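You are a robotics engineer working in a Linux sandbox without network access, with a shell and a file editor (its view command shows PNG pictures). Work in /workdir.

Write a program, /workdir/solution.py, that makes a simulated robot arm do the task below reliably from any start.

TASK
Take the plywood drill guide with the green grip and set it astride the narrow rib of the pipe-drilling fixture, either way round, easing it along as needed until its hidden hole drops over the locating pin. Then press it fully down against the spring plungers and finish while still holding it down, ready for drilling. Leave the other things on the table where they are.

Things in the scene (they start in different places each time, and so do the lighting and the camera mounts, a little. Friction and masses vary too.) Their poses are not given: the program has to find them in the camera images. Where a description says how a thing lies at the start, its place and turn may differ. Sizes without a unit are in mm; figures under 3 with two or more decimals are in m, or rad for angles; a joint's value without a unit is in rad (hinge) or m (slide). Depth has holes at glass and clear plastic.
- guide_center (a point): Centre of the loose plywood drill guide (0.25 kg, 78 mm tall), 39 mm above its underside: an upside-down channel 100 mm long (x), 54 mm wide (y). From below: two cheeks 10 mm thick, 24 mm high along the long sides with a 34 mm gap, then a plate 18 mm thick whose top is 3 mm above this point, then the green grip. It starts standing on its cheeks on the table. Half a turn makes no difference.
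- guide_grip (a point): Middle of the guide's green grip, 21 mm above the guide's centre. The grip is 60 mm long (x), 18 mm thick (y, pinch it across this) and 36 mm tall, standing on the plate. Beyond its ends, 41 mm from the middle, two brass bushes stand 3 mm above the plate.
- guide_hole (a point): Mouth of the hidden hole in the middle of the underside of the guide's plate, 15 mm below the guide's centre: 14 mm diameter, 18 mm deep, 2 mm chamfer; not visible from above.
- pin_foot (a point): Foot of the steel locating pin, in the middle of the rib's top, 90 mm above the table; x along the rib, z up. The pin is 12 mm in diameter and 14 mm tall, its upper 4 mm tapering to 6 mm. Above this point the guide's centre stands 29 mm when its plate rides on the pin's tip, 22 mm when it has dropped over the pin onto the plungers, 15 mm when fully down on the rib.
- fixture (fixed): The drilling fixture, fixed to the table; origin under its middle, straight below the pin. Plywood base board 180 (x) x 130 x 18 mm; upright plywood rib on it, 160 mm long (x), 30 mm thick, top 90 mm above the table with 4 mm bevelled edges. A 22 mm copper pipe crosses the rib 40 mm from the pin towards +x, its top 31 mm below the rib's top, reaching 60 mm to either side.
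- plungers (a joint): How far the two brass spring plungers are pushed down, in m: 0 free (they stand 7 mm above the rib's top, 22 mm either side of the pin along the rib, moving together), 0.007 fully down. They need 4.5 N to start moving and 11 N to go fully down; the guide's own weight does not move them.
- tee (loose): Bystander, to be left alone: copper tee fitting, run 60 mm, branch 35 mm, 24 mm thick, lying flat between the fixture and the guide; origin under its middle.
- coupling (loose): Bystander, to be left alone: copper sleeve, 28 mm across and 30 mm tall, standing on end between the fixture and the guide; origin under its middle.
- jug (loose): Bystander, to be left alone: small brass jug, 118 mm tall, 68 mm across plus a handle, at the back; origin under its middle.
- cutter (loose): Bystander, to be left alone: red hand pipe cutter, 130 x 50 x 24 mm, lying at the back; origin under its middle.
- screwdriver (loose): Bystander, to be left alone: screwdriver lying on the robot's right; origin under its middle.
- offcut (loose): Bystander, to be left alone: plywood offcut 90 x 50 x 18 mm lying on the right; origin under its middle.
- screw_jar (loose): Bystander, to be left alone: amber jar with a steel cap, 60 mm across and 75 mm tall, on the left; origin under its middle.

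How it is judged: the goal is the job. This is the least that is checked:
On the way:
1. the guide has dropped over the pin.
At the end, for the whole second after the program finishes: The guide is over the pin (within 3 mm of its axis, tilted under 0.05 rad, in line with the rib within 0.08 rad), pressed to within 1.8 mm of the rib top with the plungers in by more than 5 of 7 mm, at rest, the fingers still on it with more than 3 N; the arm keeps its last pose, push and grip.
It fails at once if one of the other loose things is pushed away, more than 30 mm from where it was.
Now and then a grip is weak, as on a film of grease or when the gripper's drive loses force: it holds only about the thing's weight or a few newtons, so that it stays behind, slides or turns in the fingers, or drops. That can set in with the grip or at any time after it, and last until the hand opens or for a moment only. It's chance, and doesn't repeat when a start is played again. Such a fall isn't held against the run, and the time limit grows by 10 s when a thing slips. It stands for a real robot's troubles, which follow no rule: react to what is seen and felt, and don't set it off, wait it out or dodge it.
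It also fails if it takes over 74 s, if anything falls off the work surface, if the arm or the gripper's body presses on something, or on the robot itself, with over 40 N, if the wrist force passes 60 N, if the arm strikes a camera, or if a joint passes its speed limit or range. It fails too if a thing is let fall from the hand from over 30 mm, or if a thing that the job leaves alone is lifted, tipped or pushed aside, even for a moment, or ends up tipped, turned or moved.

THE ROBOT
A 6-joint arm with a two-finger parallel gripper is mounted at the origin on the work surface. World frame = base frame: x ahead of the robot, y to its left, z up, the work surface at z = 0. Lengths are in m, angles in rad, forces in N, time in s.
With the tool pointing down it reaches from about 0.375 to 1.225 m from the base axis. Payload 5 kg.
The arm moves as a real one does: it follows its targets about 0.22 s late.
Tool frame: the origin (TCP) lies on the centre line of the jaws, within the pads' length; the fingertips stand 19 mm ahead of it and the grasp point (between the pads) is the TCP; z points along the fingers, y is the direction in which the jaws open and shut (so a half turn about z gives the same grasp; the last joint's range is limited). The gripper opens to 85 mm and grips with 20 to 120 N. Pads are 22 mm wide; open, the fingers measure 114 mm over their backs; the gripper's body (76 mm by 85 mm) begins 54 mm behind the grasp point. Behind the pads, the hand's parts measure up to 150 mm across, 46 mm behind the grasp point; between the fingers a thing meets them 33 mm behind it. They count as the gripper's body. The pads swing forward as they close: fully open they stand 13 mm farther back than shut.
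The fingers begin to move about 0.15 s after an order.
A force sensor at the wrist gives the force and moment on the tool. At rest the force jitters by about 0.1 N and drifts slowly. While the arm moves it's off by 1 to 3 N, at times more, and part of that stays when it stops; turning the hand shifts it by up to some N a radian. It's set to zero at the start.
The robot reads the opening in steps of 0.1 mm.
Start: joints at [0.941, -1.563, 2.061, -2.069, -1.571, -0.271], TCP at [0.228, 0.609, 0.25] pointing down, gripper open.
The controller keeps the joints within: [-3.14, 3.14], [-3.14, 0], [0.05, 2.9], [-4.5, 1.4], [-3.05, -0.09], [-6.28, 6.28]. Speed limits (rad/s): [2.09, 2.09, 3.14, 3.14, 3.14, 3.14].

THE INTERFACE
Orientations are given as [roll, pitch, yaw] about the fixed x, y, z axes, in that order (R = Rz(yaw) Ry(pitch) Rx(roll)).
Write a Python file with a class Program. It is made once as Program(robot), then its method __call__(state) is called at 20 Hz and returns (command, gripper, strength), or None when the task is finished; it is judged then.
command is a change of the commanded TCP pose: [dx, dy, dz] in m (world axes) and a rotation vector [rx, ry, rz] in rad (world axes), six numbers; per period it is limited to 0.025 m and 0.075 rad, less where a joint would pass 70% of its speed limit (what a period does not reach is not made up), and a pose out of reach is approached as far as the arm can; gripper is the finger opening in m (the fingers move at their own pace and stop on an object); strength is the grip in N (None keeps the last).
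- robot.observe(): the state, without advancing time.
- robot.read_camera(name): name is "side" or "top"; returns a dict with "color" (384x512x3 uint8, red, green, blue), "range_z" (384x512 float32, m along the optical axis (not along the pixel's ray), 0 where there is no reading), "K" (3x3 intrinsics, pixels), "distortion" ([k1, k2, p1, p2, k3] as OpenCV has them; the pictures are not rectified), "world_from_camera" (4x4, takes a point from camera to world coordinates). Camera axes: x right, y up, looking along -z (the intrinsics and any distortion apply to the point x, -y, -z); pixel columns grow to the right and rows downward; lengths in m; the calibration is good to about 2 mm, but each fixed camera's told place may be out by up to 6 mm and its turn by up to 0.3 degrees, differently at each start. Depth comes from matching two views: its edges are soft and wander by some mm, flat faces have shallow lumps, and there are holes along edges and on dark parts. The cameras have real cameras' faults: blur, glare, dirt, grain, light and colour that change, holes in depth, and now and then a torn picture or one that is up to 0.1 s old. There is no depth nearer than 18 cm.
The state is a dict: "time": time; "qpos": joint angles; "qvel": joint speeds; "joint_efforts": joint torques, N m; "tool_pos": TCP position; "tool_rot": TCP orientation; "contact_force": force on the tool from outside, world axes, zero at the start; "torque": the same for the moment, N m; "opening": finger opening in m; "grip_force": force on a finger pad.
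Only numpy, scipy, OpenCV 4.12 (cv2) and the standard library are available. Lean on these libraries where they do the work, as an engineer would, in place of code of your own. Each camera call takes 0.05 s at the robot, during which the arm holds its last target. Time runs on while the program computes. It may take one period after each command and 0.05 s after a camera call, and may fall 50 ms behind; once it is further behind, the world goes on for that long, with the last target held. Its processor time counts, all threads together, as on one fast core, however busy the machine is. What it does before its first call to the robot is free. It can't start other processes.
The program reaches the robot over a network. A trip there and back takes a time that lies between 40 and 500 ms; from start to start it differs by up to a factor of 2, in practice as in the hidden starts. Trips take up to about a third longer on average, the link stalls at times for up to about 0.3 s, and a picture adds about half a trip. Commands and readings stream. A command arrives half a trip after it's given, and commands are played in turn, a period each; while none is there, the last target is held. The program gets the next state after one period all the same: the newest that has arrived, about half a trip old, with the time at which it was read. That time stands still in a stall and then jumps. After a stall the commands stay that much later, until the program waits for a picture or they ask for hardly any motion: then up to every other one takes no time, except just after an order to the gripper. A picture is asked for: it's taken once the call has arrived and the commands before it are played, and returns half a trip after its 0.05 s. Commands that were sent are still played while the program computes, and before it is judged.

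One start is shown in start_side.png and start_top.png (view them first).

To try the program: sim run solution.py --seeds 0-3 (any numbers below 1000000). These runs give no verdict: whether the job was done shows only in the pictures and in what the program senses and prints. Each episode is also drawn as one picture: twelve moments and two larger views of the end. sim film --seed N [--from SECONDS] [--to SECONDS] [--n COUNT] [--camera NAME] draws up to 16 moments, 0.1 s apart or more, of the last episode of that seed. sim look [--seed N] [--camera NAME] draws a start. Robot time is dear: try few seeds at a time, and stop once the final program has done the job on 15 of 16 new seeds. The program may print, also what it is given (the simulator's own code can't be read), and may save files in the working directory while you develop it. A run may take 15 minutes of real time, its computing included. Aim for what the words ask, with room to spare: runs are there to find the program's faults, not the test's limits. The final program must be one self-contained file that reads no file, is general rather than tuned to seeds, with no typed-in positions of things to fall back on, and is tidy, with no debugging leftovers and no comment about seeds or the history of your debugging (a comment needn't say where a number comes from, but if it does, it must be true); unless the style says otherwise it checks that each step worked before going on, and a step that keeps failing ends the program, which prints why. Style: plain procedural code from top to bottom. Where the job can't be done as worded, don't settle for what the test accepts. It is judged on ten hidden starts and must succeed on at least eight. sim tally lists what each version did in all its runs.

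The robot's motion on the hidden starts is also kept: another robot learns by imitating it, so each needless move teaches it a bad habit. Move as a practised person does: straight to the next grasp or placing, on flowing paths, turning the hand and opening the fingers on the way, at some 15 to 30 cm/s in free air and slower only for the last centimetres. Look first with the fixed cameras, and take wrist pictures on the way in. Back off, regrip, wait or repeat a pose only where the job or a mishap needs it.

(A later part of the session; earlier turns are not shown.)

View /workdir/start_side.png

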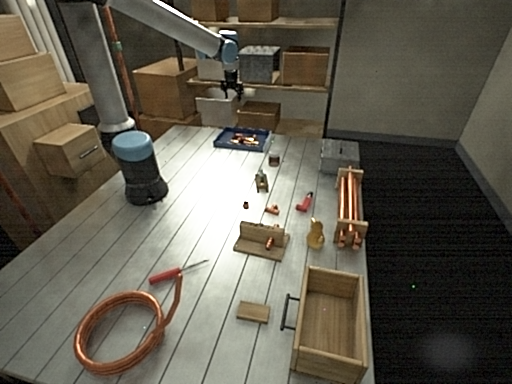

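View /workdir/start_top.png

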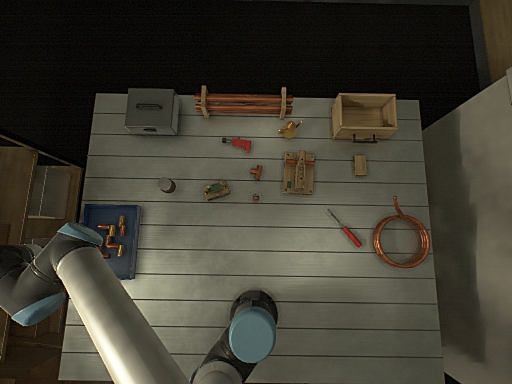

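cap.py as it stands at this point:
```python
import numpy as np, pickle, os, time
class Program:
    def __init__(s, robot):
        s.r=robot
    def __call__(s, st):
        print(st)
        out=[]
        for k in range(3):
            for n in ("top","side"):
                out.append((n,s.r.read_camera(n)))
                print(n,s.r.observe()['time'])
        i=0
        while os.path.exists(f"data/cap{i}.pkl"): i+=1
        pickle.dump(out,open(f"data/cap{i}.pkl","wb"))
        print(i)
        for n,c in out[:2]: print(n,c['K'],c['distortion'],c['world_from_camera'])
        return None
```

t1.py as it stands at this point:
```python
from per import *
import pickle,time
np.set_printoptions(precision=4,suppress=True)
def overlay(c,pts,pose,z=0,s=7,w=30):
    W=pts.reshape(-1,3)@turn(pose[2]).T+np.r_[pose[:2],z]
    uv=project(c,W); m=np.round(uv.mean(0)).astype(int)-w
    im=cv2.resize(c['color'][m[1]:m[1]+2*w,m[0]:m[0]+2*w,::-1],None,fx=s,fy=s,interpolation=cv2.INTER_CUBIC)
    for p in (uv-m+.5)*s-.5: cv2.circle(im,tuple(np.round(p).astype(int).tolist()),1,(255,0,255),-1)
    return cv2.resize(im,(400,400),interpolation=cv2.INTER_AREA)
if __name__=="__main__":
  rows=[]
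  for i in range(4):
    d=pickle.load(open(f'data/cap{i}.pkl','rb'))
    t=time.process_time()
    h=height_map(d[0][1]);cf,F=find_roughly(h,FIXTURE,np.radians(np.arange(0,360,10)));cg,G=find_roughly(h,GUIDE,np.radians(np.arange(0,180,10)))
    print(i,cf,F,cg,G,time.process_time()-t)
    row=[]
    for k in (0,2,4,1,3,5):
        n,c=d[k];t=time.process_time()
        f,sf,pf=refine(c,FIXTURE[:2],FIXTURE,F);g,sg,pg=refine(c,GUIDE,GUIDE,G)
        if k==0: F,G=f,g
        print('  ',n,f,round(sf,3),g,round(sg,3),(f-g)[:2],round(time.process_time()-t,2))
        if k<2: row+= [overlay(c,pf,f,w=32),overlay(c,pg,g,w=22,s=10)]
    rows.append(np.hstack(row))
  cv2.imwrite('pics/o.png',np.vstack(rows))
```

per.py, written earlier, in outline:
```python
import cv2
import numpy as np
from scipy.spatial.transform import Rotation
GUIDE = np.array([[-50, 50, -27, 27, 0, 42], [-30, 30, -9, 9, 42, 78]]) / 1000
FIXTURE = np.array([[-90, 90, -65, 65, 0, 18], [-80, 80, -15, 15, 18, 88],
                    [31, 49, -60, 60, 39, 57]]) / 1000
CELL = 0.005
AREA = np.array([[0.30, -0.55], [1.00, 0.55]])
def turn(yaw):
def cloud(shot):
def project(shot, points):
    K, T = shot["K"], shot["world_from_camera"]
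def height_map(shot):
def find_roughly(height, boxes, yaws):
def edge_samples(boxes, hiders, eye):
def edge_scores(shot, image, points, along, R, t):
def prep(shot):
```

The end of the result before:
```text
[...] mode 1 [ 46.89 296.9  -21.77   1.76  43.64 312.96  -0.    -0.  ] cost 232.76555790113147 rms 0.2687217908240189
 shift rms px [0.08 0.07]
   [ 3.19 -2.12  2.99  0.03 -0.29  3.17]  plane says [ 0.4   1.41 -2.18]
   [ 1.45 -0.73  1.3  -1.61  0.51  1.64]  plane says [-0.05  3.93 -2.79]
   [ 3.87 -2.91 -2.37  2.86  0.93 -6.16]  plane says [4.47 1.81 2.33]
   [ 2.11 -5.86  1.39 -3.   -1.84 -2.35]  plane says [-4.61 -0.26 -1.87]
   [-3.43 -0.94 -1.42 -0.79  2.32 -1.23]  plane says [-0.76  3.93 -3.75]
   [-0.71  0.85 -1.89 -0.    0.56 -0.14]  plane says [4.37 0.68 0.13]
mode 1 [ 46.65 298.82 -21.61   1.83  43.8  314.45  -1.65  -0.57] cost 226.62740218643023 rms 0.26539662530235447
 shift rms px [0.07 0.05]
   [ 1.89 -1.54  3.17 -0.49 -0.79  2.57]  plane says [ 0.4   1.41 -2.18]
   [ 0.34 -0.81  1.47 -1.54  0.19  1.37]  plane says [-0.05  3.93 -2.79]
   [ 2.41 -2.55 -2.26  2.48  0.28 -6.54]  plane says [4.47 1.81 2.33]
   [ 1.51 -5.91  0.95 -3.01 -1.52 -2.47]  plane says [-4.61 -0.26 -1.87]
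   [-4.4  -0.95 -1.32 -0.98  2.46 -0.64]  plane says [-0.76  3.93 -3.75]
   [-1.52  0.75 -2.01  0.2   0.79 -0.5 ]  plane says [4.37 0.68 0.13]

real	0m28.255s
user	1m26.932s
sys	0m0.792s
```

```bash
cd /workdir; cat > cap.py <<'E'
import pickle
class Program:
    def __init__(s, robot): s.r=robot
    def __call__(s, st):
        out=[(n,s.r.read_camera(n)) for n in ("top","side","top")]
        pickle.dump(out,open(f"data/s_{out[0][1]['world_from_camera'][0,3]:.5f}.pkl","wb"))
E
sim run cap.py --seeds 10-29 | grep ran | tr '\n' ' '
cat > t2.py <<'E'
from t1 import *
import glob
FX=np.r_[FIXTURE,[[-.049,-.031,-.06,.06,.039,.057]]]
tiles=[]
for f in sorted(glob.glob('data/s_*')):
    d=pickle.load(open(f,'rb'));out=[]
    for k in (0,2):
        c=d[k][1];h=height_map(c);cf,F=find_roughly(h,FIXTURE[:2],np.radians(np.arange(0,180,10)));cg,G=find_roughly(h,GUIDE,np.radians(np.arange(0,180,10)))
        f_,sf,pf=refine(c,FIXTURE[:2],FX,F);g,sg,pg=refine(c,GUIDE,GUIDE,G);out.append((f_,g))
        if k==0: tiles.append(cv2.resize(np.hstack([overlay(c,pf,f_,w=32),overlay(c,pg,g,w=22,s=10)]),None,fx=.55,fy=.55,interpolation=cv2.INTER_AREA));s=f'{cf:.2f} {cg:.2f} {sf:.2f} {sg:.2f} {f_.round(2)} {g.round(2)} coarse {((F-f_)*1e3).round()} {((G-g)*1e3).round()}'
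    c=d[1][1];fs=refine(c,FIXTURE[:2],FX,f_,reach=.02)[0];gs=refine(c,GUIDE,GUIDE,g,reach=.02)[0]
    print(f[7:14],s,'rep',((out[0][0]-f_)*1e3).round(1),((out[0][1]-g)*1e3).round(1),'side',((fs-f_)*1e3).round(),((gs-g)*1e3).round())
cv2.imwrite('pics/o.png',np.vstack([np.hstack(tiles[i:i+4]) for i in range(0,20,4)]))
E
python3 t2.py
```

View /workdir/pics/o.png

```text
seed 10: ran (2.3 s) seed 11: ran (2.06 s) seed 12: ran (2.19 s) seed 13: ran (2.38 s) seed 14: ran (2.53 s) seed 15: ran (2.02 s) seed 16: ran (2.22 s) seed 17: ran (2.16 s) seed 18: ran (2.44 s) seed 19: ran (2.14 s) seed 20: ran (2.27 s) seed 21: ran (2.02 s) seed 22: ran (2.23 s) seed 23: ran (2.05 s) seed 24: ran (2.09 s) seed 25: ran (2.18 s) seed 26: ran (2.04 s) seed 27: ran (2.13 s) seed 28: ran (2.44 s) seed 29: ran (2.13 s) 0.28922 0.12 0.06 0.62 0.62 [ 0.47 -0.11  0.14] [0.64 0.2  0.41] coarse [-2. -3. 30.] [ -5.  -1. -56.] rep [0. 0. 0.] [0. 0. 0.] side [0. 5. 8.] [-8.  5. 58.]
0.29168 0.11 0.06 0.55 0.53 [ 0.46 -0.19  3.  ] [0.5  0.05 3.08] coarse [  1.  -0. -30.] [  -2.    1. -108.] rep [0.4 0.  0. ] [-0.4  0.   0. ] side [ 5. -2. 22.] [ 5.  4. -4.]
0.29214 0.16 0.06 0.58 0.62 [0.54 0.34 2.69] [ 0.51 -0.34  1.28] coarse [  2.  -4. -72.] [ -1.   1. -62.] rep [0. 0. 0.] [ -0.6   0.2 -30. ] side [ 2. -6. -4.] [  0.  -3. -20.]
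0.29228 0.15 0.05 0.62 0.65 [0.51 0.07 3.  ] [ 0.56 -0.27  1.56] coarse [ -2.  -1. -30.] [ 4. -5.  6.] rep [0. 0. 0.] [  0.4  -0.2 -28.5] side [  5.   7. -12.] [  9.   3. -96.]
0.29563 0.10 0.12 0.66 0.62 [ 0.45 -0.12  2.98] [0.43 0.29 0.08] coarse [-4. -1. -8.] [ 4.  2. 94.] rep [0. 0. 0.] [ 0.  0. 12.] side [ 4. -3. 18.] [  1.   3. -90.]
0.29566 0.15 0.06 0.66 0.64 [0.64 0.04 3.04] [ 0.67 -0.22  2.03] coarse [  2.  -0. -68.] [-2.  0. 64.] rep [0. 0. 0.] [0. 0. 0.] side [-5.  0.  4.] [ -8.   0. -20.]
0.30431 0.09 0.06 0.67 0.64 [ 0.55 -0.17  2.81] [0.58 0.34 0.98] coarse [ -2.   0. -22.] [   1.   -4. -104.] rep [0. 0. 0.] [ 0.8  1.  -6. ] side [-2. -2.  8.] [-11.   6. -14.]
0.30538 0.12 0.06 0.67 0.65 [ 0.53 -0.25  2.72] [0.5  0.27 1.46] coarse [ 1. -2. 74.] [  1.   1. -62.] rep [0. 0. 0.] [0. 0. 0.] side [-1.  3.  0.] [ -3.  10. -36.]
0.30674 0.20 0.06 0.64 0.66 [ 0.64 -0.11  0.  ] [0.58 0.2  0.68] coarse [0. 1. 0.] [ 5. -1. 14.] rep [0.  0.4 0. ] [0. 0. 0.] side [  3. -17.   8.] [  5. -21.  26.]
0.30747 0.18 0.05 0.56 0.65 [0.62 0.29 2.75] [ 0.59 -0.24  2.7 ] coarse [ 2. -5. 38.] [ 1.  2. 90.] rep [0. 0. 0.] [ 7.6 -3.6 -8. ] side [-8. -1. 20.] [ 3. -3. 32.]
0.31588 0.12 0.03 0.64 0.60 [ 0.56 -0.19  0.36] [0.58 0.19 0.31] coarse [-0. -2. -8.] [ 2.  3. 42.] rep [0.4 0.  4. ] [ 0.  -0.4 -4. ] side [  2. -11.  26.] [  0. -14. -64.]
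0.31643 0.16 0.06 0.55 0.55 [0.45 0.2  0.14] [ 0.64 -0.31  1.12] coarse [-1. -2. 30.] [  0.  -2. 102.] rep [0. 0. 0.] [0. 0. 2.] side [ 4. -9. 16.] [ 1. -6.  0.]
0.31656 0.15 0.03 0.71 0.67 [0.66 0.16 2.73] [ 0.61 -0.13  2.02] coarse [  -7.   -2. -112.] [ 5. -5. 74.] rep [0.  0.  1.5] [ 0.  0. -2.] side [ -9. -12. -12.] [ -5. -11. -38.]
0.31710 0.11 0.07 0.59 0.63 [0.51 0.2  0.32] [ 0.49 -0.21  0.27] coarse [ 1. -2. 34.] [ 1. -1. 78.] rep [ 0.  -0.4  4. ] [0. 0. 4.] side [ 0. -6. 30.] [ 0. -2. 16.]
0.31830 0.14 0.07 0.58 0.63 [ 0.43 -0.28  2.71] [ 0.54  0.13 -0.03] coarse [ 4. -4. 86.] [-0.  2. 34.] rep [0. 0. 0.] [0. 0. 0.] side [-3. -8.  0.] [-1. -6. 54.]
0.31901 0.14 0.05 0.60 0.64 [0.6  0.22 0.22] [ 0.52 -0.11  2.47] coarse [ -2.  -2. -48.] [  2.   0. 148.] rep [-0.4  0.   0. ] [ 0.   0.  -7.5] side [-10.  -2.   8.] [-10.   2.  -4.]
0.32068 0.14 0.07 0.61 0.63 [0.49 0.2  2.9 ] [ 0.49 -0.24  2.99] coarse [-0.  1. 64.] [  1.  -3. -22.] rep [0. 0. 0.] [0. 0. 0.] side [1. 0. 8.] [  3.  -2. -16.]
0.32125 0.15 0.08 0.60 0.62 [0.6  0.22 0.2 ] [ 0.64 -0.24  1.22] coarse [  2.   1. -22.] [ 2. -2.  4.] rep [0. 0. 0.] [  0.   0. -12.] side [ 5. -4. 70.] [  9.  -4. 128.]
0.32153 0.11 0.05 0.61 0.61 [0.57 0.2  2.78] [ 0.53 -0.24  0.91] coarse [-1.  0.  8.] [ -0.  -1. -42.] rep [0. 0. 0.] [ 0.  0. 12.] side [-8. 15.  8.] [-3.  7.  0.]
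0.32273 0.13 0.05 0.63 0.61 [0.54 0.2  3.01] [ 0.38 -0.25  1.04] coarse [  3.   1. -40.] [1. 2. 4.] rep [0. 0. 0.] [0. 0. 0.] side [  4. -10.  12.] [  3.  -9. -28.]
```

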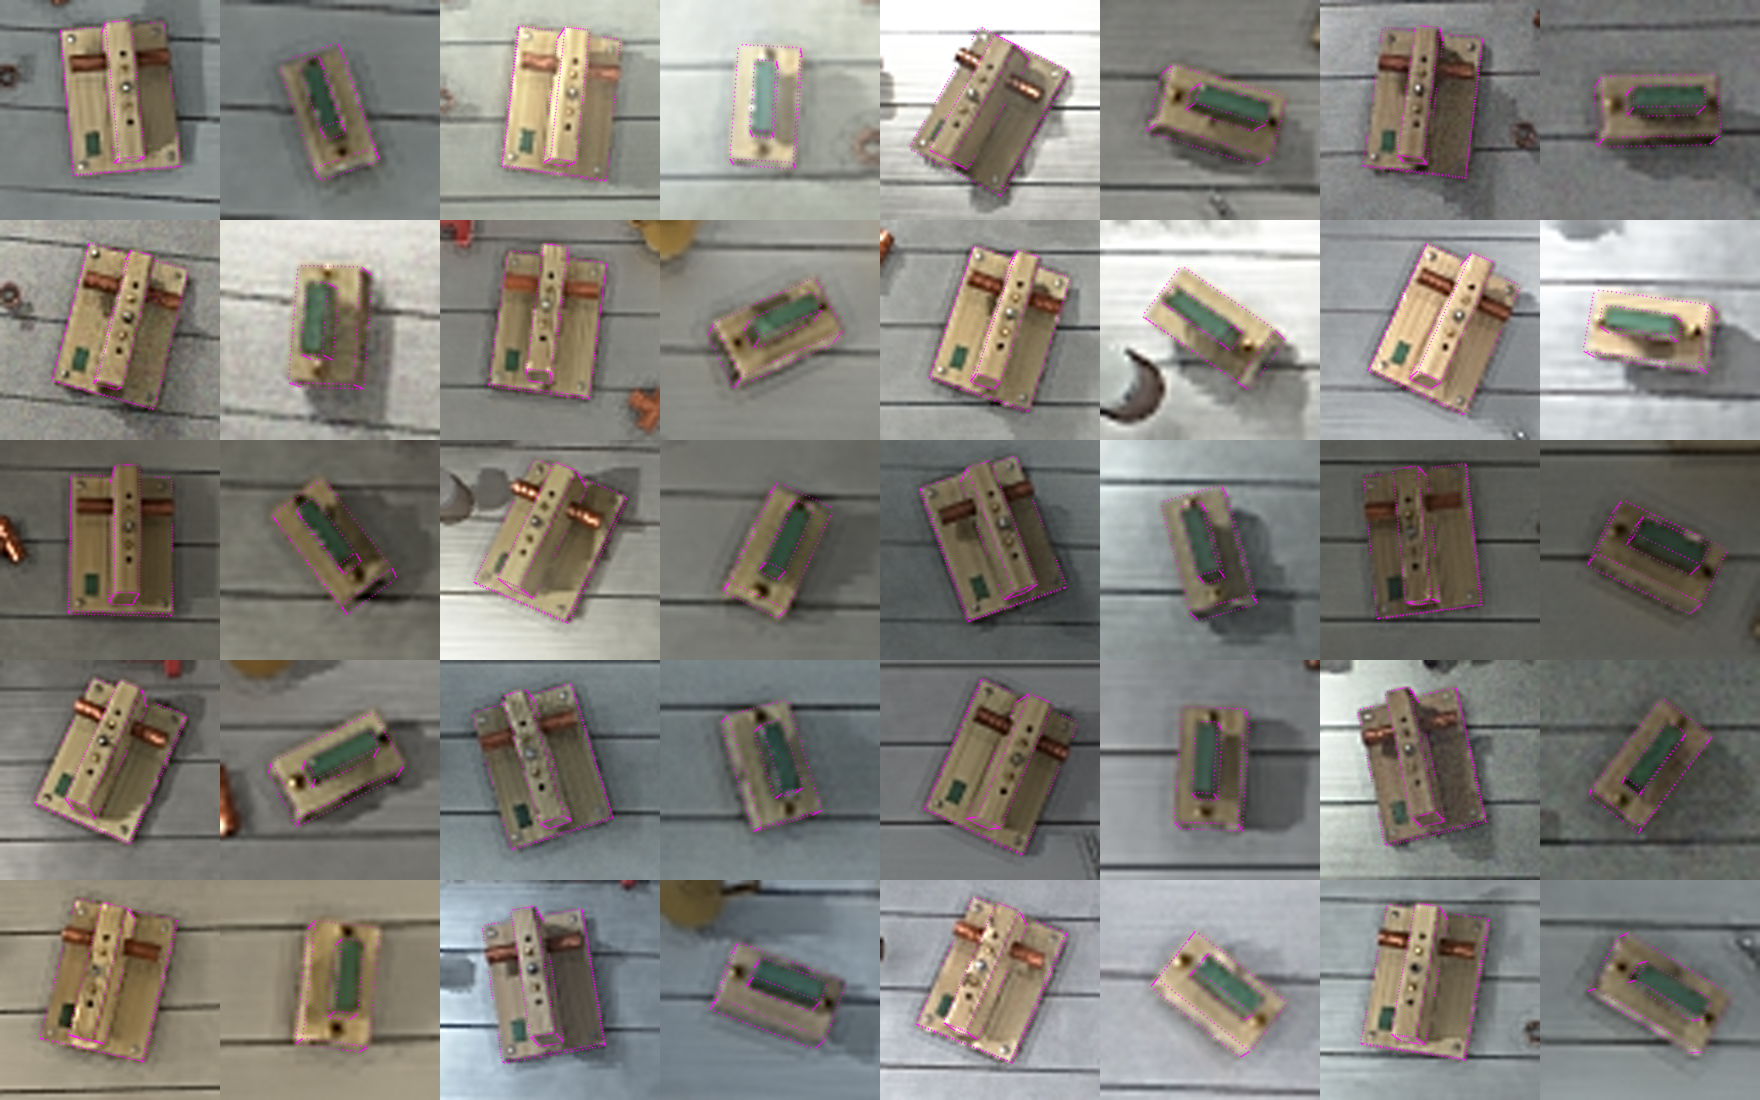

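```bash
cd /workdir; cat > t3.py <<'E'
from t1 import *
import glob
FX=np.r_[FIXTURE,[[-.049,-.031,-.06,.06,.039,.057]]]
rows=[]
for n in ('0.30747','0.32125','0.29228'):
    d=pickle.load(open(f'data/s_{n}.pkl','rb'));row=[]
    for k in (0,2):
        c=d[k][1];h=height_map(c);cf,F=find_roughly(h,FIXTURE[:2],np.radians(np.arange(0,180,10)));cg,G=find_roughly(h,GUIDE,np.radians(np.arange(0,180,10)))
        f_,sf,pf=refine(c,FIXTURE[:2],FX,F);g,sg,pg=refine(c,GUIDE,GUIDE,G);print(n,G,g,sg)
        row.append(overlay(c,pg,g,w=22,s=10))
    row.append(overlay(c,pf,f_,w=32));c=d[1][1]
    f_,sf,pf=refine(c,FIXTURE[:2],FX,f_,reach=.02);row.append(overlay(c,pf,f_,w=32))
    rows.append(np.hstack(row))
cv2.imwrite('pics/o.png',np.vstack(rows))
# torn-picture check: row-wise shift between repeated top pictures
for f in sorted(glob.glob('data/s_*')):
    d=pickle.load(open(f,'rb'));a,b=[cv2.GaussianBlur(d[k][1]['color'].mean(2),(0,0),1) for k in (0,2)]
    e=abs(a/a.mean()-b/b.mean()).mean(1).reshape(12,-1).mean(1)*100
    if e.max()>2.2*e.min():print(f,e.round(1))
E
python3 t3.py
```

View /workdir/pics/o.png

```text
0.30747 [ 0.595  -0.24    2.7925] [ 0.594  -0.2416  2.7025] 0.6485829207865991
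0.30747 [ 0.59   -0.235   2.7925] [ 0.5864 -0.238   2.7105] 0.648633857160305
0.32125 [ 0.64   -0.24    1.2217] [ 0.638  -0.238   1.2177] 0.6162378514875707
0.32125 [ 0.64   -0.245   1.2217] [ 0.638  -0.238   1.2297] 0.6155647889218181
0.29228 [ 0.565  -0.275   1.5708] [ 0.5614 -0.2696  1.5648] 0.6546511531866365
0.29228 [ 0.565  -0.275   1.7453] [ 0.561  -0.2694  1.5933] 0.6525847916113627
data/s_0.28922.pkl [ 9.7  2.6  2.8  8.3  3.3 11.8  6.9 14.4 15.5  5.1 11.   6.5]
data/s_0.29168.pkl [2.8 4.1 1.8 5.5 2.6 2.9 4.4 2.7 6.1 2.3 2.8 3.9]
data/s_0.29566.pkl [3.4 4.  1.1 6.1 3.5 4.4 4.9 2.7 8.5 4.1 4.2 4.4]
data/s_0.30674.pkl [0.3 0.5 0.6 0.4 0.3 0.3 0.3 0.3 0.3 0.3 0.3 0.4]
data/s_0.31588.pkl [14.3 15.2  5.8 26.8 15.3 18.8 21.3 10.8 30.6 13.2 16.3 15.7]
data/s_0.31656.pkl [0.4 0.8 0.6 0.6 1.2 0.5 1.  0.9 0.7 1.2 0.5 0.8]
data/s_0.31710.pkl [ 8.5  3.5  8.1  8.   9.1 18.5  9.4 22.8 10.8  9.1 16.1  8. ]
data/s_0.32068.pkl [0.2 0.3 0.4 0.2 0.2 0.2 0.2 0.2 0.2 0.2 0.2 0.2]
data/s_0.32125.pkl [0.2 0.2 0.3 0.3 0.5 0.7 0.5 0.2 0.2 0.2 0.2 0.2]
data/s_0.32153.pkl [1.5 1.2 1.5 0.8 0.7 0.5 0.6 0.5 0.5 0.6 0.6 0.7]
data/s_0.32273.pkl [4.3 0.8 1.9 5.  2.8 7.2 2.6 8.  7.8 3.3 6.7 2.6]
```

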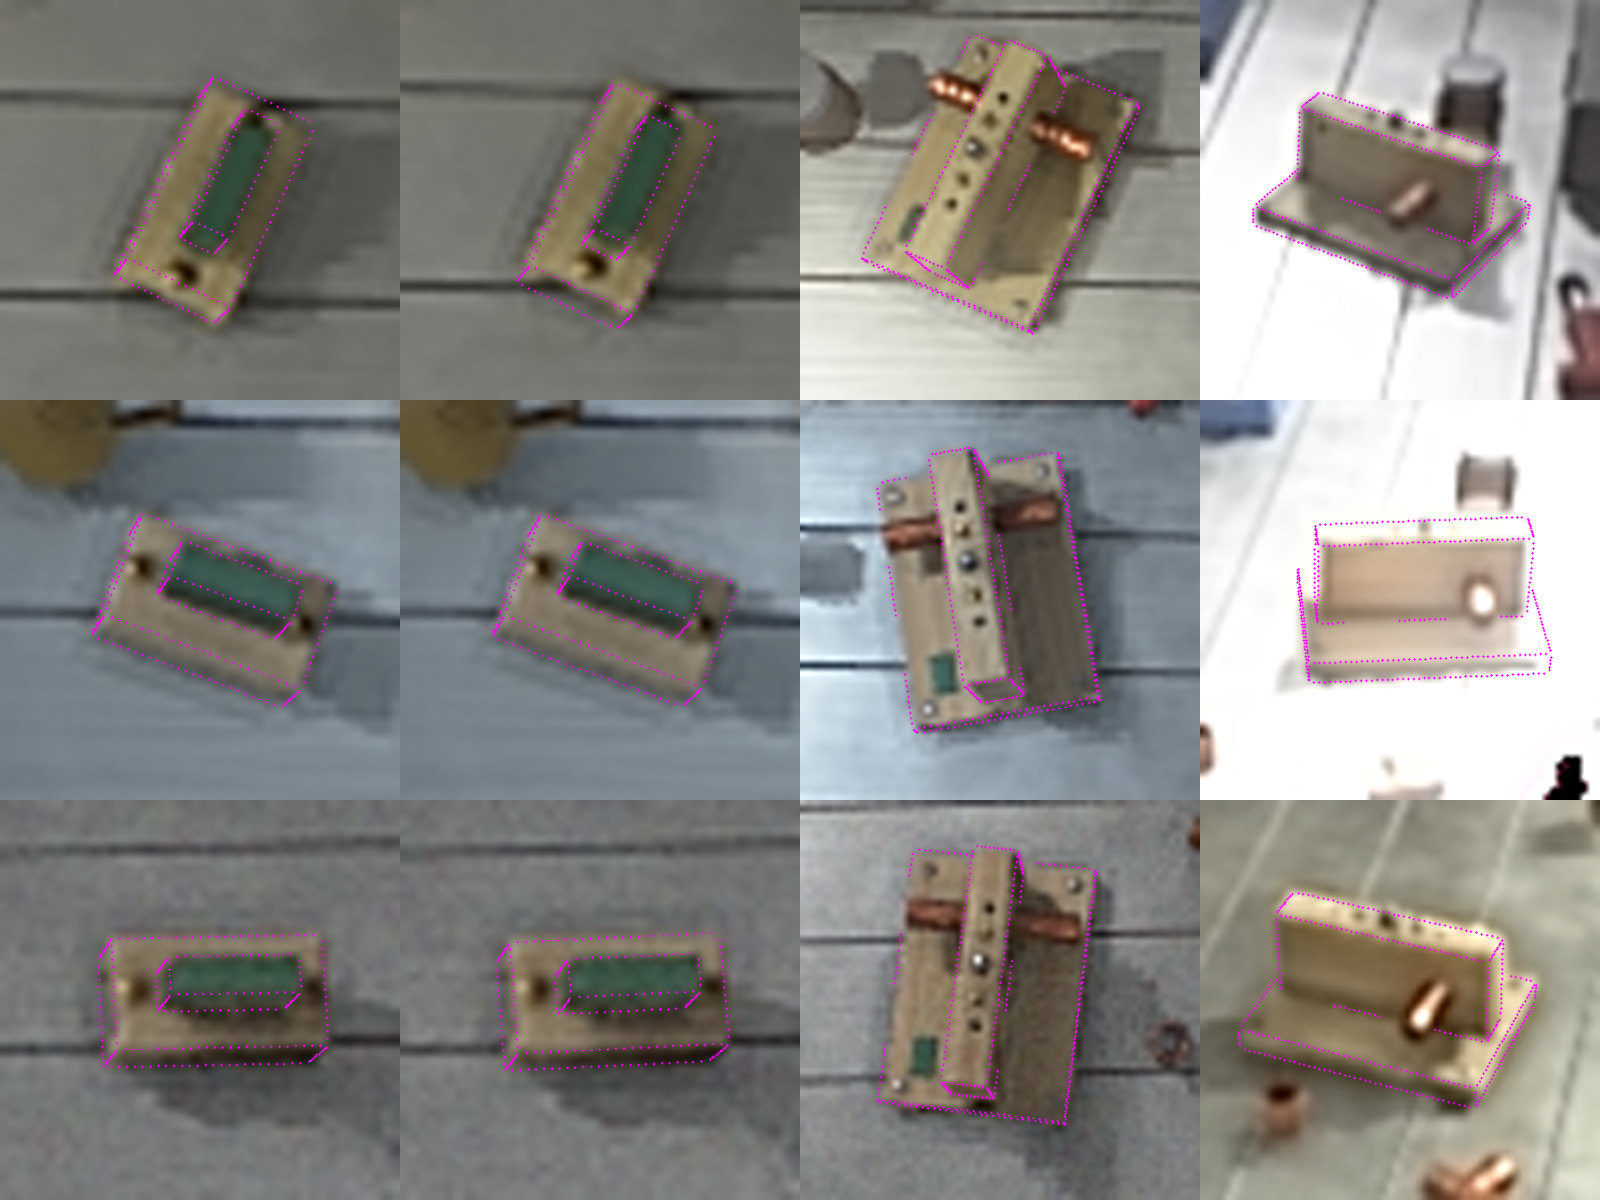

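```bash
cd /workdir; cat > t4.py <<'E'
from t1 import *
import glob
def green_fit(c,g):
    im=np.log(cv2.GaussianBlur(c['color'].astype(np.float32),(0,0),0.6)+20)
    gr=im[...,1]-im[...,0]
    P=np.mgrid[-.028:.0281:.004,-.007:.0071:.0035,.078:.079].reshape(3,-1).T
    d=np.mgrid[-.01:.0101:.0004,-.004:.0041:.0008,0:1].reshape(3,-1).T
    uv=project(c,(P+d[:,None])@turn(g[2]).T+np.r_[g[:2],0])
    s=cv2.remap(gr,uv.astype(np.float32),None,cv2.INTER_CUBIC).mean(1)
    return d[s.argmax()][:2]*1e3,s.max()-np.median(gr[100:250,150:350])
for f in sorted(glob.glob('data/s_*')):
    d=pickle.load(open(f,'rb'));o=[]
    for k in (0,2):
        c=d[k][1];h=height_map(c);cg,G=find_roughly(h,GUIDE,np.radians(np.arange(0,180,10)))
        g,sg,pg=refine(c,GUIDE,GUIDE,G);e,s=green_fit(c,g)
        eye=(c['world_from_camera'][:3,3]-np.r_[g[:2],0])@turn(g[2])
        o+=[e,round(float(s),2)]
    print(f,*o,(eye[:2]/eye[2]).round(2))
E
python3 t4.py
```

```text
data/s_0.28922.pkl [-6.8 -0.8] 0.15 [-6.8 -0.8] 0.14 [-0.34 -0.05]
data/s_0.29168.pkl [1.2 0.8] 0.12 [1.6 0.8] 0.12 [0.17 0.07]
data/s_0.29214.pkl [0.  0.8] 0.22 [0.8 1.6] 0.22 [0.22 0.24]
data/s_0.29228.pkl [1.2 1.6] 0.2 [1.2 1.6] 0.2 [0.21 0.21]
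data/s_0.29563.pkl [ 0.8 -0.8] 0.16 [ 0.4 -0.8] 0.17 [-0.12 -0.25]
data/s_0.29566.pkl [2.4 0.8] 0.18 [2.4 0.8] 0.18 [0.3  0.19]
data/s_0.30431.pkl [-5.6  0. ] 0.16 [-4.8  0. ] 0.16 [-0.35  0.03]
data/s_0.30538.pkl [-5.2  0.8] 0.17 [-5.2  0.8] 0.17 [-0.25  0.13]
data/s_0.30674.pkl [1.2 0. ] 0.18 [0.8 0. ] 0.18 [-0.27  0.03]
data/s_0.30747.pkl [ 7.6 -0.8] 0.23 [-1.2  0. ] 0.23 [ 0.29 -0.08]
data/s_0.31588.pkl [-3.6 -0.8] 0.1 [-3.2 -0.8] 0.1 [-0.25 -0.09]
data/s_0.31643.pkl [0.  3.2] 0.15 [-0.8  3.2] 0.15 [0.1  0.35]
data/s_0.31656.pkl [-1.6  0.8] 0.23 [-1.2  0.8] 0.23 [0.21 0.17]
data/s_0.31710.pkl [-1.6  2.4] 0.17 [-1.6  2.4] 0.17 [-0.09  0.21]
data/s_0.31830.pkl [-0.8 -1.6] 0.15 [-0.8 -1.6] 0.15 [-0.17 -0.12]
data/s_0.31901.pkl [2.4 0.8] 0.18 [1.2 0.8] 0.17 [0.18 0.03]
data/s_0.32068.pkl [-0.8 -2.4] 0.19 [ 0.4 -2.4] 0.19 [ 0.17 -0.16]
data/s_0.32125.pkl [0.8 2.4] 0.18 [1.2 2.4] 0.18 [0.1  0.31]
data/s_0.32153.pkl [0.8 2.4] 0.2 [0.4 3.2] 0.2 [0.04 0.25]
data/s_0.32273.pkl [1.2 1.6] 0.15 [1.2 1.6] 0.15 [0.16 0.15]
```

```bash
cd /workdir; cat > syn.py <<'E'
from per import *
from scipy.optimize import least_squares
from scipy.special import expit
def faces(boxes,eye):
    out=[]
    for b in boxes:
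        lo,hi=b[0::2],b[1::2]
        for a in range(3):
            if lo[a]<=eye[a]<=hi[a]: continue
            q=np.tile(hi if eye[a]>hi[a] else lo,(4,1));i,j=(a+1)%3,(a+2)%3
            q[:,i]=[lo[i],hi[i],hi[i],lo[i]];q[:,j]=[lo[j],lo[j],hi[j],hi[j]]
            out.append(q if eye[a]>hi[a] else q[::-1])
    return out
def synth(c,boxes,pose,boost=3,soft=0.45,show=False,sc=0.1,loss='soft_l1'):
    im=cv2.GaussianBlur(c['color'].astype(np.float32),(0,0),0.6)
    eye=(c['world_from_camera'][:3,3]-np.r_[pose[:2],0])@turn(pose[2])
    Q=[np.array(faces([b],eye)) for b in boxes]
    place=lambda q,p:project(c,q@turn(p[2]).T+np.r_[p[:2],0])
    mask=np.zeros(im.shape[:2],np.uint8)
    cv2.fillConvexPoly(mask,cv2.convexHull(np.round(place(np.concatenate(Q),pose).reshape(-1,2)).astype(np.int32)),1)
    v,u=np.nonzero(cv2.dilate(mask,np.ones((7,7))));px=np.c_[u,v].astype(float)
    y=im[v,u];y=y/y.mean();m=y.mean(1,keepdims=True);y=m+boost*(y-m)
    def cover(p):
        L=np.ones((1,len(px)))
        for q in Q:
            uv=place(q,p);e=np.roll(uv,-1,1)-uv;n=e[...,::-1]*[1,-1]/np.linalg.norm(e,axis=-1,keepdims=True)
            s=expit((n@px.T-(n*uv).sum(-1)[...,None])/soft)
            cov=np.clip(s[:,0]+s[:,2]-1,0,1)*np.clip(s[:,1]+s[:,3]-1,0,1)
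            L=np.r_[L*np.clip(1-cov.sum(0),0,1),cov]
        return L.T
    def res(p):
        L=cover(p);col=np.linalg.solve(L.T@L+1e-3*np.eye(L.shape[1]),L.T@y);return (L@col-y).ravel()
    f=least_squares(res,pose,x_scale=[.001,.001,.02],loss=loss,f_scale=sc,xtol=1e-5,ftol=1e-4)
    if show:
        a=np.zeros_like(im);b=a.copy();a[v,u]=y;b[v,u]=y+f.fun.reshape(-1,3);m=px.mean(0).astype(int)-20
        return f.x,cv2.resize(np.clip(np.hstack([k[m[1]:m[1]+40,m[0]:m[0]+40,::-1] for k in (a,b)])*130,0,255).astype(np.uint8),None,fx=5,fy=5,interpolation=cv2.INTER_CUBIC)
    return f.x,1-f.fun.var()/(y-y.mean(0)).var()
E
cat > t5.py <<'E'
from t1 import *
from syn import *
import glob
np.set_printoptions(precision=1)
FX=np.r_[FIXTURE,[[-.049,-.031,-.06,.06,.039,.057]]]
tiles=[]
loc=lambda a,g:np.r_[(a-g)[:2]@turn(g[2])[:2,:2],a[2]-g[2]]*1e3
for f in sorted(glob.glob('data/s_*')):
    d=pickle.load(open(f,'rb'));c=d[0][1];h=height_map(c);cg,G=find_roughly(h,GUIDE,np.radians(np.arange(0,180,10)));cf,F=find_roughly(h,FIXTURE[:2],np.radians(np.arange(0,180,10)))
    g,sg,pg=refine(c,GUIDE,GUIDE,G);t=time.time()
    a,im=synth(c,GUIDE,G,show=True);tiles.append(im);t=time.time()-t
    fe=refine(c,FIXTURE[:2],FX,F)[0];fs,q=synth(c,FIXTURE[:2],F)
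    print(f[7:14],loc(a,g),loc(synth(c,GUIDE,g)[0],g),loc(synth(c,GUIDE,G,boost=8,sc=.2)[0],g),round(t,2),round(synth(c,GUIDE,g)[1],2),'| fix',loc(fs,fe),loc(synth(c,FIXTURE[:2],fe,boost=8,sc=.2)[0],fe),round(q,2))
cv2.imwrite('pics/o.png',np.vstack([np.hstack(tiles[i:i+4]) for i in range(0,20,4)]))
E
python3 t5.py
```

View /workdir/pics/o.png

```text
0.28922 [-5.9 -0.5  1.6] [-5.9 -0.6  1.6] [-5.7 -0.5  1.5] 0.02 0.82 | fix [ 2.4 -3.7  7.5] [ 0.5 -0.3  4.3] 0.54
0.29168 [  4.7   3.2 -43.2] [  5.    3.3 -42.5] [ 0.6  0.6 -6.4] 0.03 0.51 | fix [1.9 4.1 4.3] [-0.1  0.3 -4.3] 0.51
0.29214 [-4.   1.  -6.2] [-3.9  0.9 -5. ] [-0.7 -0.4 18.5] 0.02 0.72 | fix [  8.1   5.6 -10.2] [ 3.5  3.1 -6.2] 0.68
0.29228 [-5.9  2.8  4.5] [-5.9  2.7  4.2] [-0.9  0.9  3.1] 0.02 0.69 | fix [ 6.5  4.3 15.5] [ 2.4  1.8 14.5] 0.52
0.29563 [ -8.7 -10.2  87.4] [-12.4 -11.   64.2] [  0.   -1.  -14.2] 0.03 0.67 | fix [ 4.3  4.9 21.8] [-0.  -0.1  8.6] 0.47
0.29566 [ 1.2  1.2 -1.8] [ 1.2  1.2 -2.5] [ 1.2  0.6 -7.1] 0.01 0.77 | fix [2.6 0.7 5.1] [ 1.  0. 11.] 0.6
0.30431 [-30.7  14.5 117.7] [-32.2  13.3 160.8] [ -4.7   0.5 -17.6] 0.05 0.6 | fix [3.2 4.1 7.4] [ 0.5  0.  -5.4] 0.53
0.30538 [-13.1   7.2 -80.6] [-20.7  14.4   3.5] [-4.4  0.4 -2.7] 0.06 0.55 | fix [ 1.3  4.3 10.5] [1.  0.3 2.7] 0.56
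0.30674 [-1.1 -2.4 49.4] [-1.1 -2.1 47.6] [2.3 0.7 6.2] 0.02 0.55 | fix [-4.1 -4.2  8.5] [-1.6  1.2 -2.4] 0.56
0.30747 [-0.9  2.3  8.3] [-0.4  2.   6.7] [ 4.7 -0.1 10.4] 0.03 0.64 | fix [-5.4  3.3 11.3] [0.2 0.6 8.6] 0.46
0.31588 [-19.4 -14.1 -53.6] [-21.3 -14.5 -56.3] [-2.9 -0.6  1.3] 0.06 0.61 | fix [-3.6 -4.9  6.4] [-0.2  1.7 -3.7] 0.51
0.31643 [  0.2   1.6 -21.9] [  0.2   1.6 -21.3] [  0.4   1.6 -22.1] 0.01 0.8 | fix [-1.  -1.5 15.5] [-0.5 -0.6 13.1] 0.58
0.31656 [-6.8  1.3 -6.8] [-6.8  1.4 -7.5] [-2.8 -0.3 18.5] 0.02 0.64 | fix [-4.8 -0.1 13.2] [-1.9 -1.8 10.7] 0.47
0.31710 [-1.7 -0.5  8.1] [-1.7 -0.5  7.7] [-0.9  1.1  2.7] 0.01 0.69 | fix [-3.  -1.5 10. ] [-0.7  0.3  2.5] 0.58
0.31830 [ -0.4  -4.  -14.3] [ -0.4  -4.  -14.4] [-0.2 -0.9 -7.1] 0.02 0.69 | fix [-0.8  5.1 -1.4] [ 1.2 -0.6 -4.9] 0.54
0.31901 [0.2 0.7 3.4] [  0.2   1.  -13.5] [0.1 0.3 5.9] 0.01 0.71 | fix [-6.8 -5.8 19. ] [-2.9 -3.  20.2] 0.58
0.32068 [-1.3 -0.  -3.2] [-1.3 -0.1 -3.5] [ -1.1  -0.8 -10.9] 0.01 0.74 | fix [ 2.9  4.3 17.2] [ 1.5  1.6 18.5] 0.56
0.32125 [-0.8 -0.4 19.8] [-0.7 -0.4 19.5] [ 0.9  0.  12.1] 0.01 0.76 | fix [-4.7 -4.7 11.4] [-1.4 -1.9 17.3] 0.58
0.32153 [ 0.6  0.2 12.3] [ 0.4  0.1 23.7] [0.9 0.9 4.3] 0.01 0.79 | fix [-0.4  3.   3.1] [0.9 0.3 7.4] 0.62
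0.32273 [0.9 0.2 0.7] [0.9 0.2 0.4] [0.8 1.  2.1] 0.01 0.77 | fix [-4.6  1.7  8.2] [-0.3  0.2  8.5] 0.52
```

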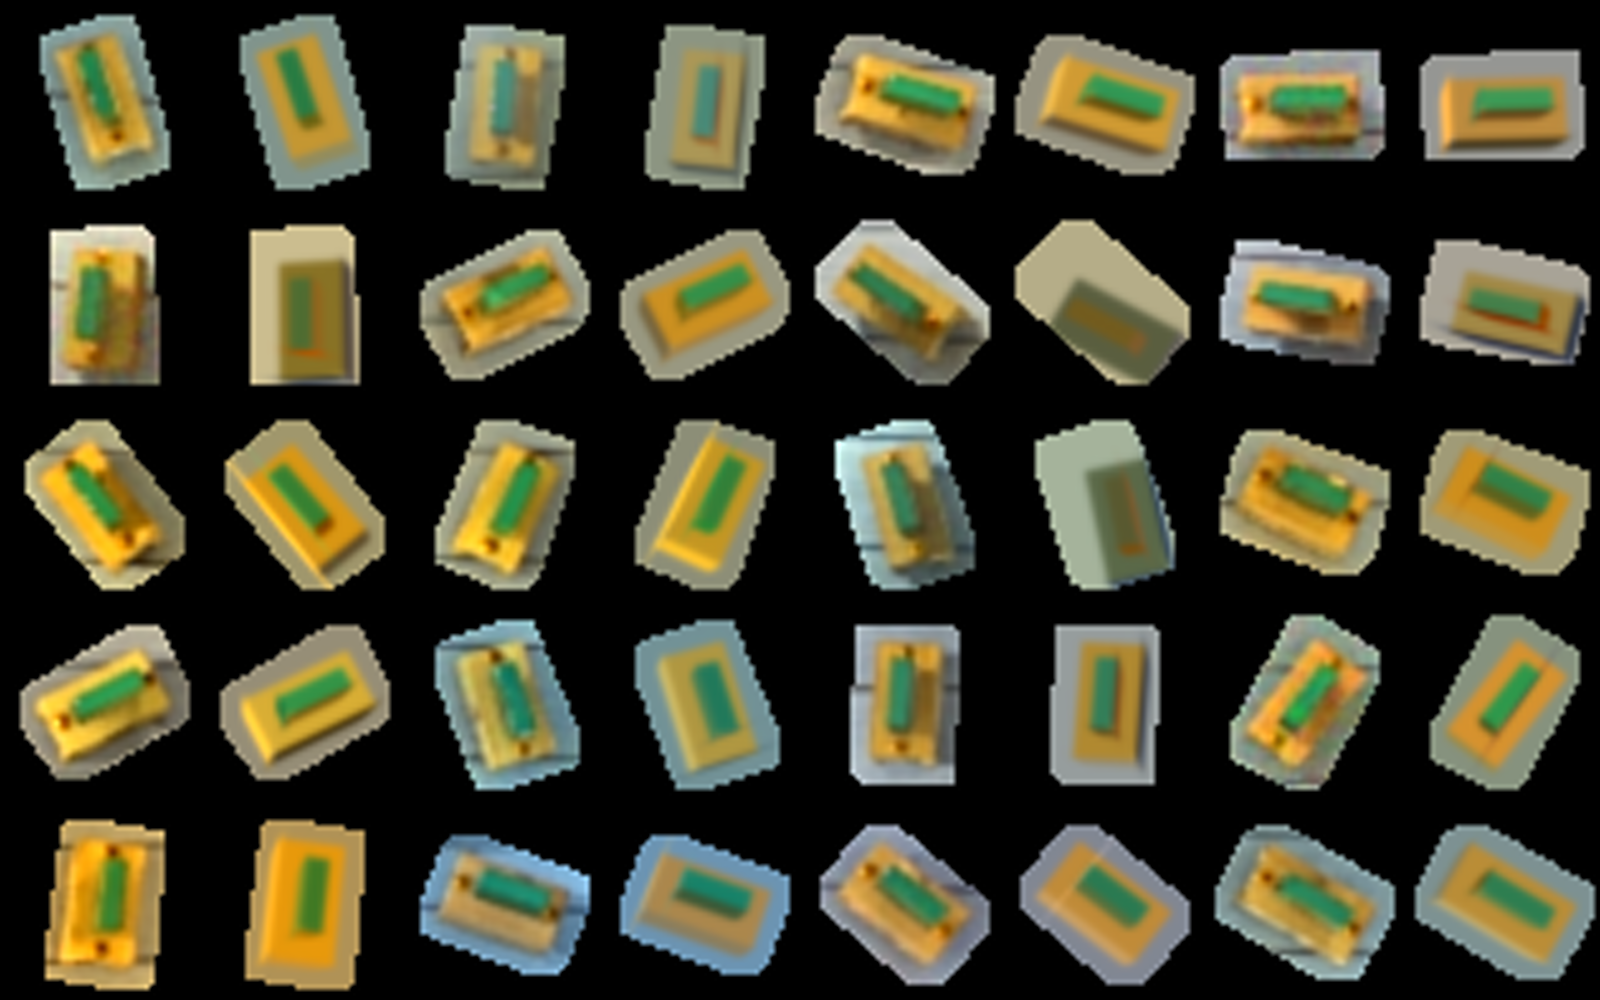

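```bash
cd /workdir; sed -i 's/    y=im\[v,u\];y=y\/y.mean();m=y.mean(1,keepdims=True);y=m+boost\*(y-m)/    y=np.log(im[v,u]+20);m=y.mean(1,keepdims=True);y=m+boost*(y-m)/' syn.py
cat > t6.py <<'E'
from t1 import *
import per
from syn import *
import glob
np.set_printoptions(precision=1)
FX=np.r_[FIXTURE,[[-.049,-.031,-.06,.06,.039,.057]]]
G2=np.array([[-50,50,-27,-17,0,24],[-50,50,17,27,0,24],[-50,50,-27,27,24,42],[-30,30,-9,9,42,78]])/1e3
loc=lambda a,g:np.r_[(a-g)[:2]@turn(g[2])[:2,:2],a[2]-g[2]]*1e3
def setb(b):
    def prep(shot):
        im = np.log(cv2.GaussianBlur(shot["color"].astype(np.float32), (0, 0), 0.6) + 20)
        grey = im.mean(2, keepdims=True)
        return grey*3/b + 3 * (im - grey)
    per.prep=prep
R=[]
for f in sorted(glob.glob('data/s_*')):
    d=pickle.load(open(f,'rb'));c=d[0][1];h=height_map(c);cg,G=find_roughly(h,GUIDE,np.radians(np.arange(0,180,10)));cf,F=find_roughly(h,FIXTURE[:2],np.radians(np.arange(0,180,10)))
    g=synth(c,G2,G,boost=20,sc=.5)[0];r=[]
    setb(3);fe=refine(c,FIXTURE[:2],FX,F)[0]
    for b in (3,10): setb(b);r.append(loc(refine(c,G2,G2,G)[0],g))
    r.append(loc(synth(c,GUIDE,G,boost=20,sc=.5)[0],g))
    r.append(loc(synth(d[2][1],G2,G+[.003,.003,.05],boost=20,sc=.5)[0],g))
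    r.append(loc(refine(c,FIXTURE[:2],FX,F)[0],fe));r.append(loc(synth(c,FIXTURE[:2],F,boost=20,sc=.5)[0],fe))
    print(f[7:14],*r,round(synth(c,G2,G,boost=20,sc=.5)[1],2),round(synth(c,FIXTURE[:2],F,boost=20,sc=.5)[1],2));R.append(r)
print(np.mean(R,0),np.std(R,0))
E
python3 t6.py
```

```text
0.28922 [ 1.1  0.5 -3.5] [ 1.1  0.5 20.5] [-0.1 -0.1  7.5] [ 0.1  0.  -0.3] [-0.5  0.5 -4. ] [ 0.2 -1.6  6.3] 0.95 0.76
0.29168 [-1.  -0.6  7.7] [-0.6 -0.4 -4.3] [ 0.1  0.3 -1.6] [-0.2  0.   2.6] [ 0.5  0.9 -8. ] [  0.6   0.7 -11.3] 0.9 0.79
0.29214 [ -0.2  -0.8 -28.1] [-0.7 -0.5  9.9] [ 0.  -0.   0.1] [ 0.2 -0.   0.4] [ 0.2  1.  -4. ] [ 1.7  3.1 -2.4] 0.94 0.81
0.29228 [-0.5 -1.8  4.1] [ 0.5  1.3 32.1] [-0.1 -0.2 -1.4] [0.1 0.1 1.6] [ 1.2  1.6 14. ] [ 2.5  2.2 18.9] 0.93 0.74
0.29563 [-0.   0.9 51.9] [-0.1 -1.1 23.9] [ 0.1 -0.1  4.4] [-0.1  0.3  3. ] [ 0.1 -0.4  2. ] [ 0.6  1.8 10. ] 0.89 0.71
0.29566 [-1.4  0.7 -6.4] [-0.9 -1.1  5.6] [ 0.1  0.1 -0.6] [-0.  -0.  -0.7] [1.5 0.6 6. ] [ 0.7  0.2 14.8] 0.96 0.69
0.30431 [ 3.5 -0.4  5.8] [ 3.7 -0.7 -2.2] [-0.1 -0.3 -4.1] [ 0.2  0.3 -1.4] [ 1.3 -0.6 -4. ] [ 0.6  0.9 -3. ] 0.89 0.71
0.30538 [  1.3  -0.1 -18.9] [ 1.2 -1.  11.1] [-0.1 -0.1  2.9] [-0.  -0.  -1.4] [ 1.3 -0.9 -4. ] [1.2 1.7 6.3] 0.92 0.78
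0.30674 [-0.9 -0.3 -2. ] [-1.2 -0.3 -4. ] [ 0.3  0.1 -1.9] [-0.1 -0.   0.1] [-1.6 -2.4 16. ] [-1.2 -1.3  2.2] 0.92 0.77
0.30747 [  1.2  -0.2 -13.4] [-0.6  0.7 -1.4] [-0.2 -0.  -1.8] [0.  0.  0.5] [-0.2  0.6  0. ] [-0.5  1.9  6.5] 0.94 0.7
0.31588 [ 3.1  0.8 -3.3] [1.4 0.8 0.7] [-0.   0.1  1. ] [ 0.1 -0.   0.1] [-0.7  0.5  0. ] [-0.4  0.1 -2.7] 0.9 0.78
0.31643 [-0.5 -0.9  6.7] [ -1.2   0.9 -15.3] [ 0.   0.  -0.3] [ 0.1 -0.2 -1.7] [0.1 0.4 8. ] [-0.  -0.6 16.2] 0.94 0.75
0.31656 [  1.1  -1.1 -15.1] [ 1.3  0.8 -9.1] [-0.2 -0.1 -2.3] [-0.  0. -1.] [ 1.4  0.2 -8. ] [-0.5 -0.3  6.2] 0.91 0.68
0.31710 [ 1.2 -0.2  7. ] [-0.1 -0.2  1. ] [0.  0.  1.4] [-0.1 -0.1 -4.2] [-0.6 -0.4  8. ] [-0.9  0.1  3.4] 0.95 0.72
0.31830 [0.8 1.  2.5] [0.8 0.6 2.5] [ 0.   0.  -0.1] [-0.  0. -0.] [ 0.2 -0.4  8. ] [ 1.1  0.3 -1.6] 0.95 0.79
0.31901 [ -0.6  -0.8 -12.8] [ 0.  -0.9 -0.8] [-0.1 -0.2 -0.8] [-0.2 -0.1 -4.7] [-0.9 -1.2  4. ] [-1.6 -2.2 17.6] 0.92 0.74
0.32068 [-1.4  2.6 16.2] [-0.6  2.7 30.2] [-0.  -0.  -2.3] [0.  0.  0.1] [2.1 1.3 0. ] [ 1.4  2.  12. ] 0.93 0.7
0.32125 [ -0.7  -0.5 -11.7] [ -0.6   0.6 -23.7] [ 0.  -0.1 -3.4] [0.  0.  0.7] [-0.1 -0.4  8. ] [-1.4 -1.8 15.4] 0.95 0.76
0.32153 [-0.4 -0.2 -1.4] [-0.4 -0.2 -1.4] [0.  0.2 0.4] [0.  0.  0.5] [0.9 0.3 0. ] [0.9 0.6 7.2] 0.94 0.76
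0.32273 [ -0.8   0.5 -17.5] [ -0.8  -0.7 -17.5] [ 0. -0. -0.] [0.  0.1 0.5] [ 0.8  0.1 -2. ] [0.3 1.1 5.6] 0.95 0.76
[[ 0.2 -0.  -1.6]
 [ 0.1  0.1  2.9]
 [-0.  -0.  -0.1]
 [ 0.   0.  -0.3]
 [ 0.4  0.1  2. ]
 [ 0.3  0.4  6.4]] [[ 1.3  0.9 16.3]
 [ 1.2  1.  14.6]
 [ 0.1  0.1  2.6]
 [ 0.1  0.1  1.8]
 [ 0.9  0.9  6.6]
 [ 1.1  1.4  7.8]]
```

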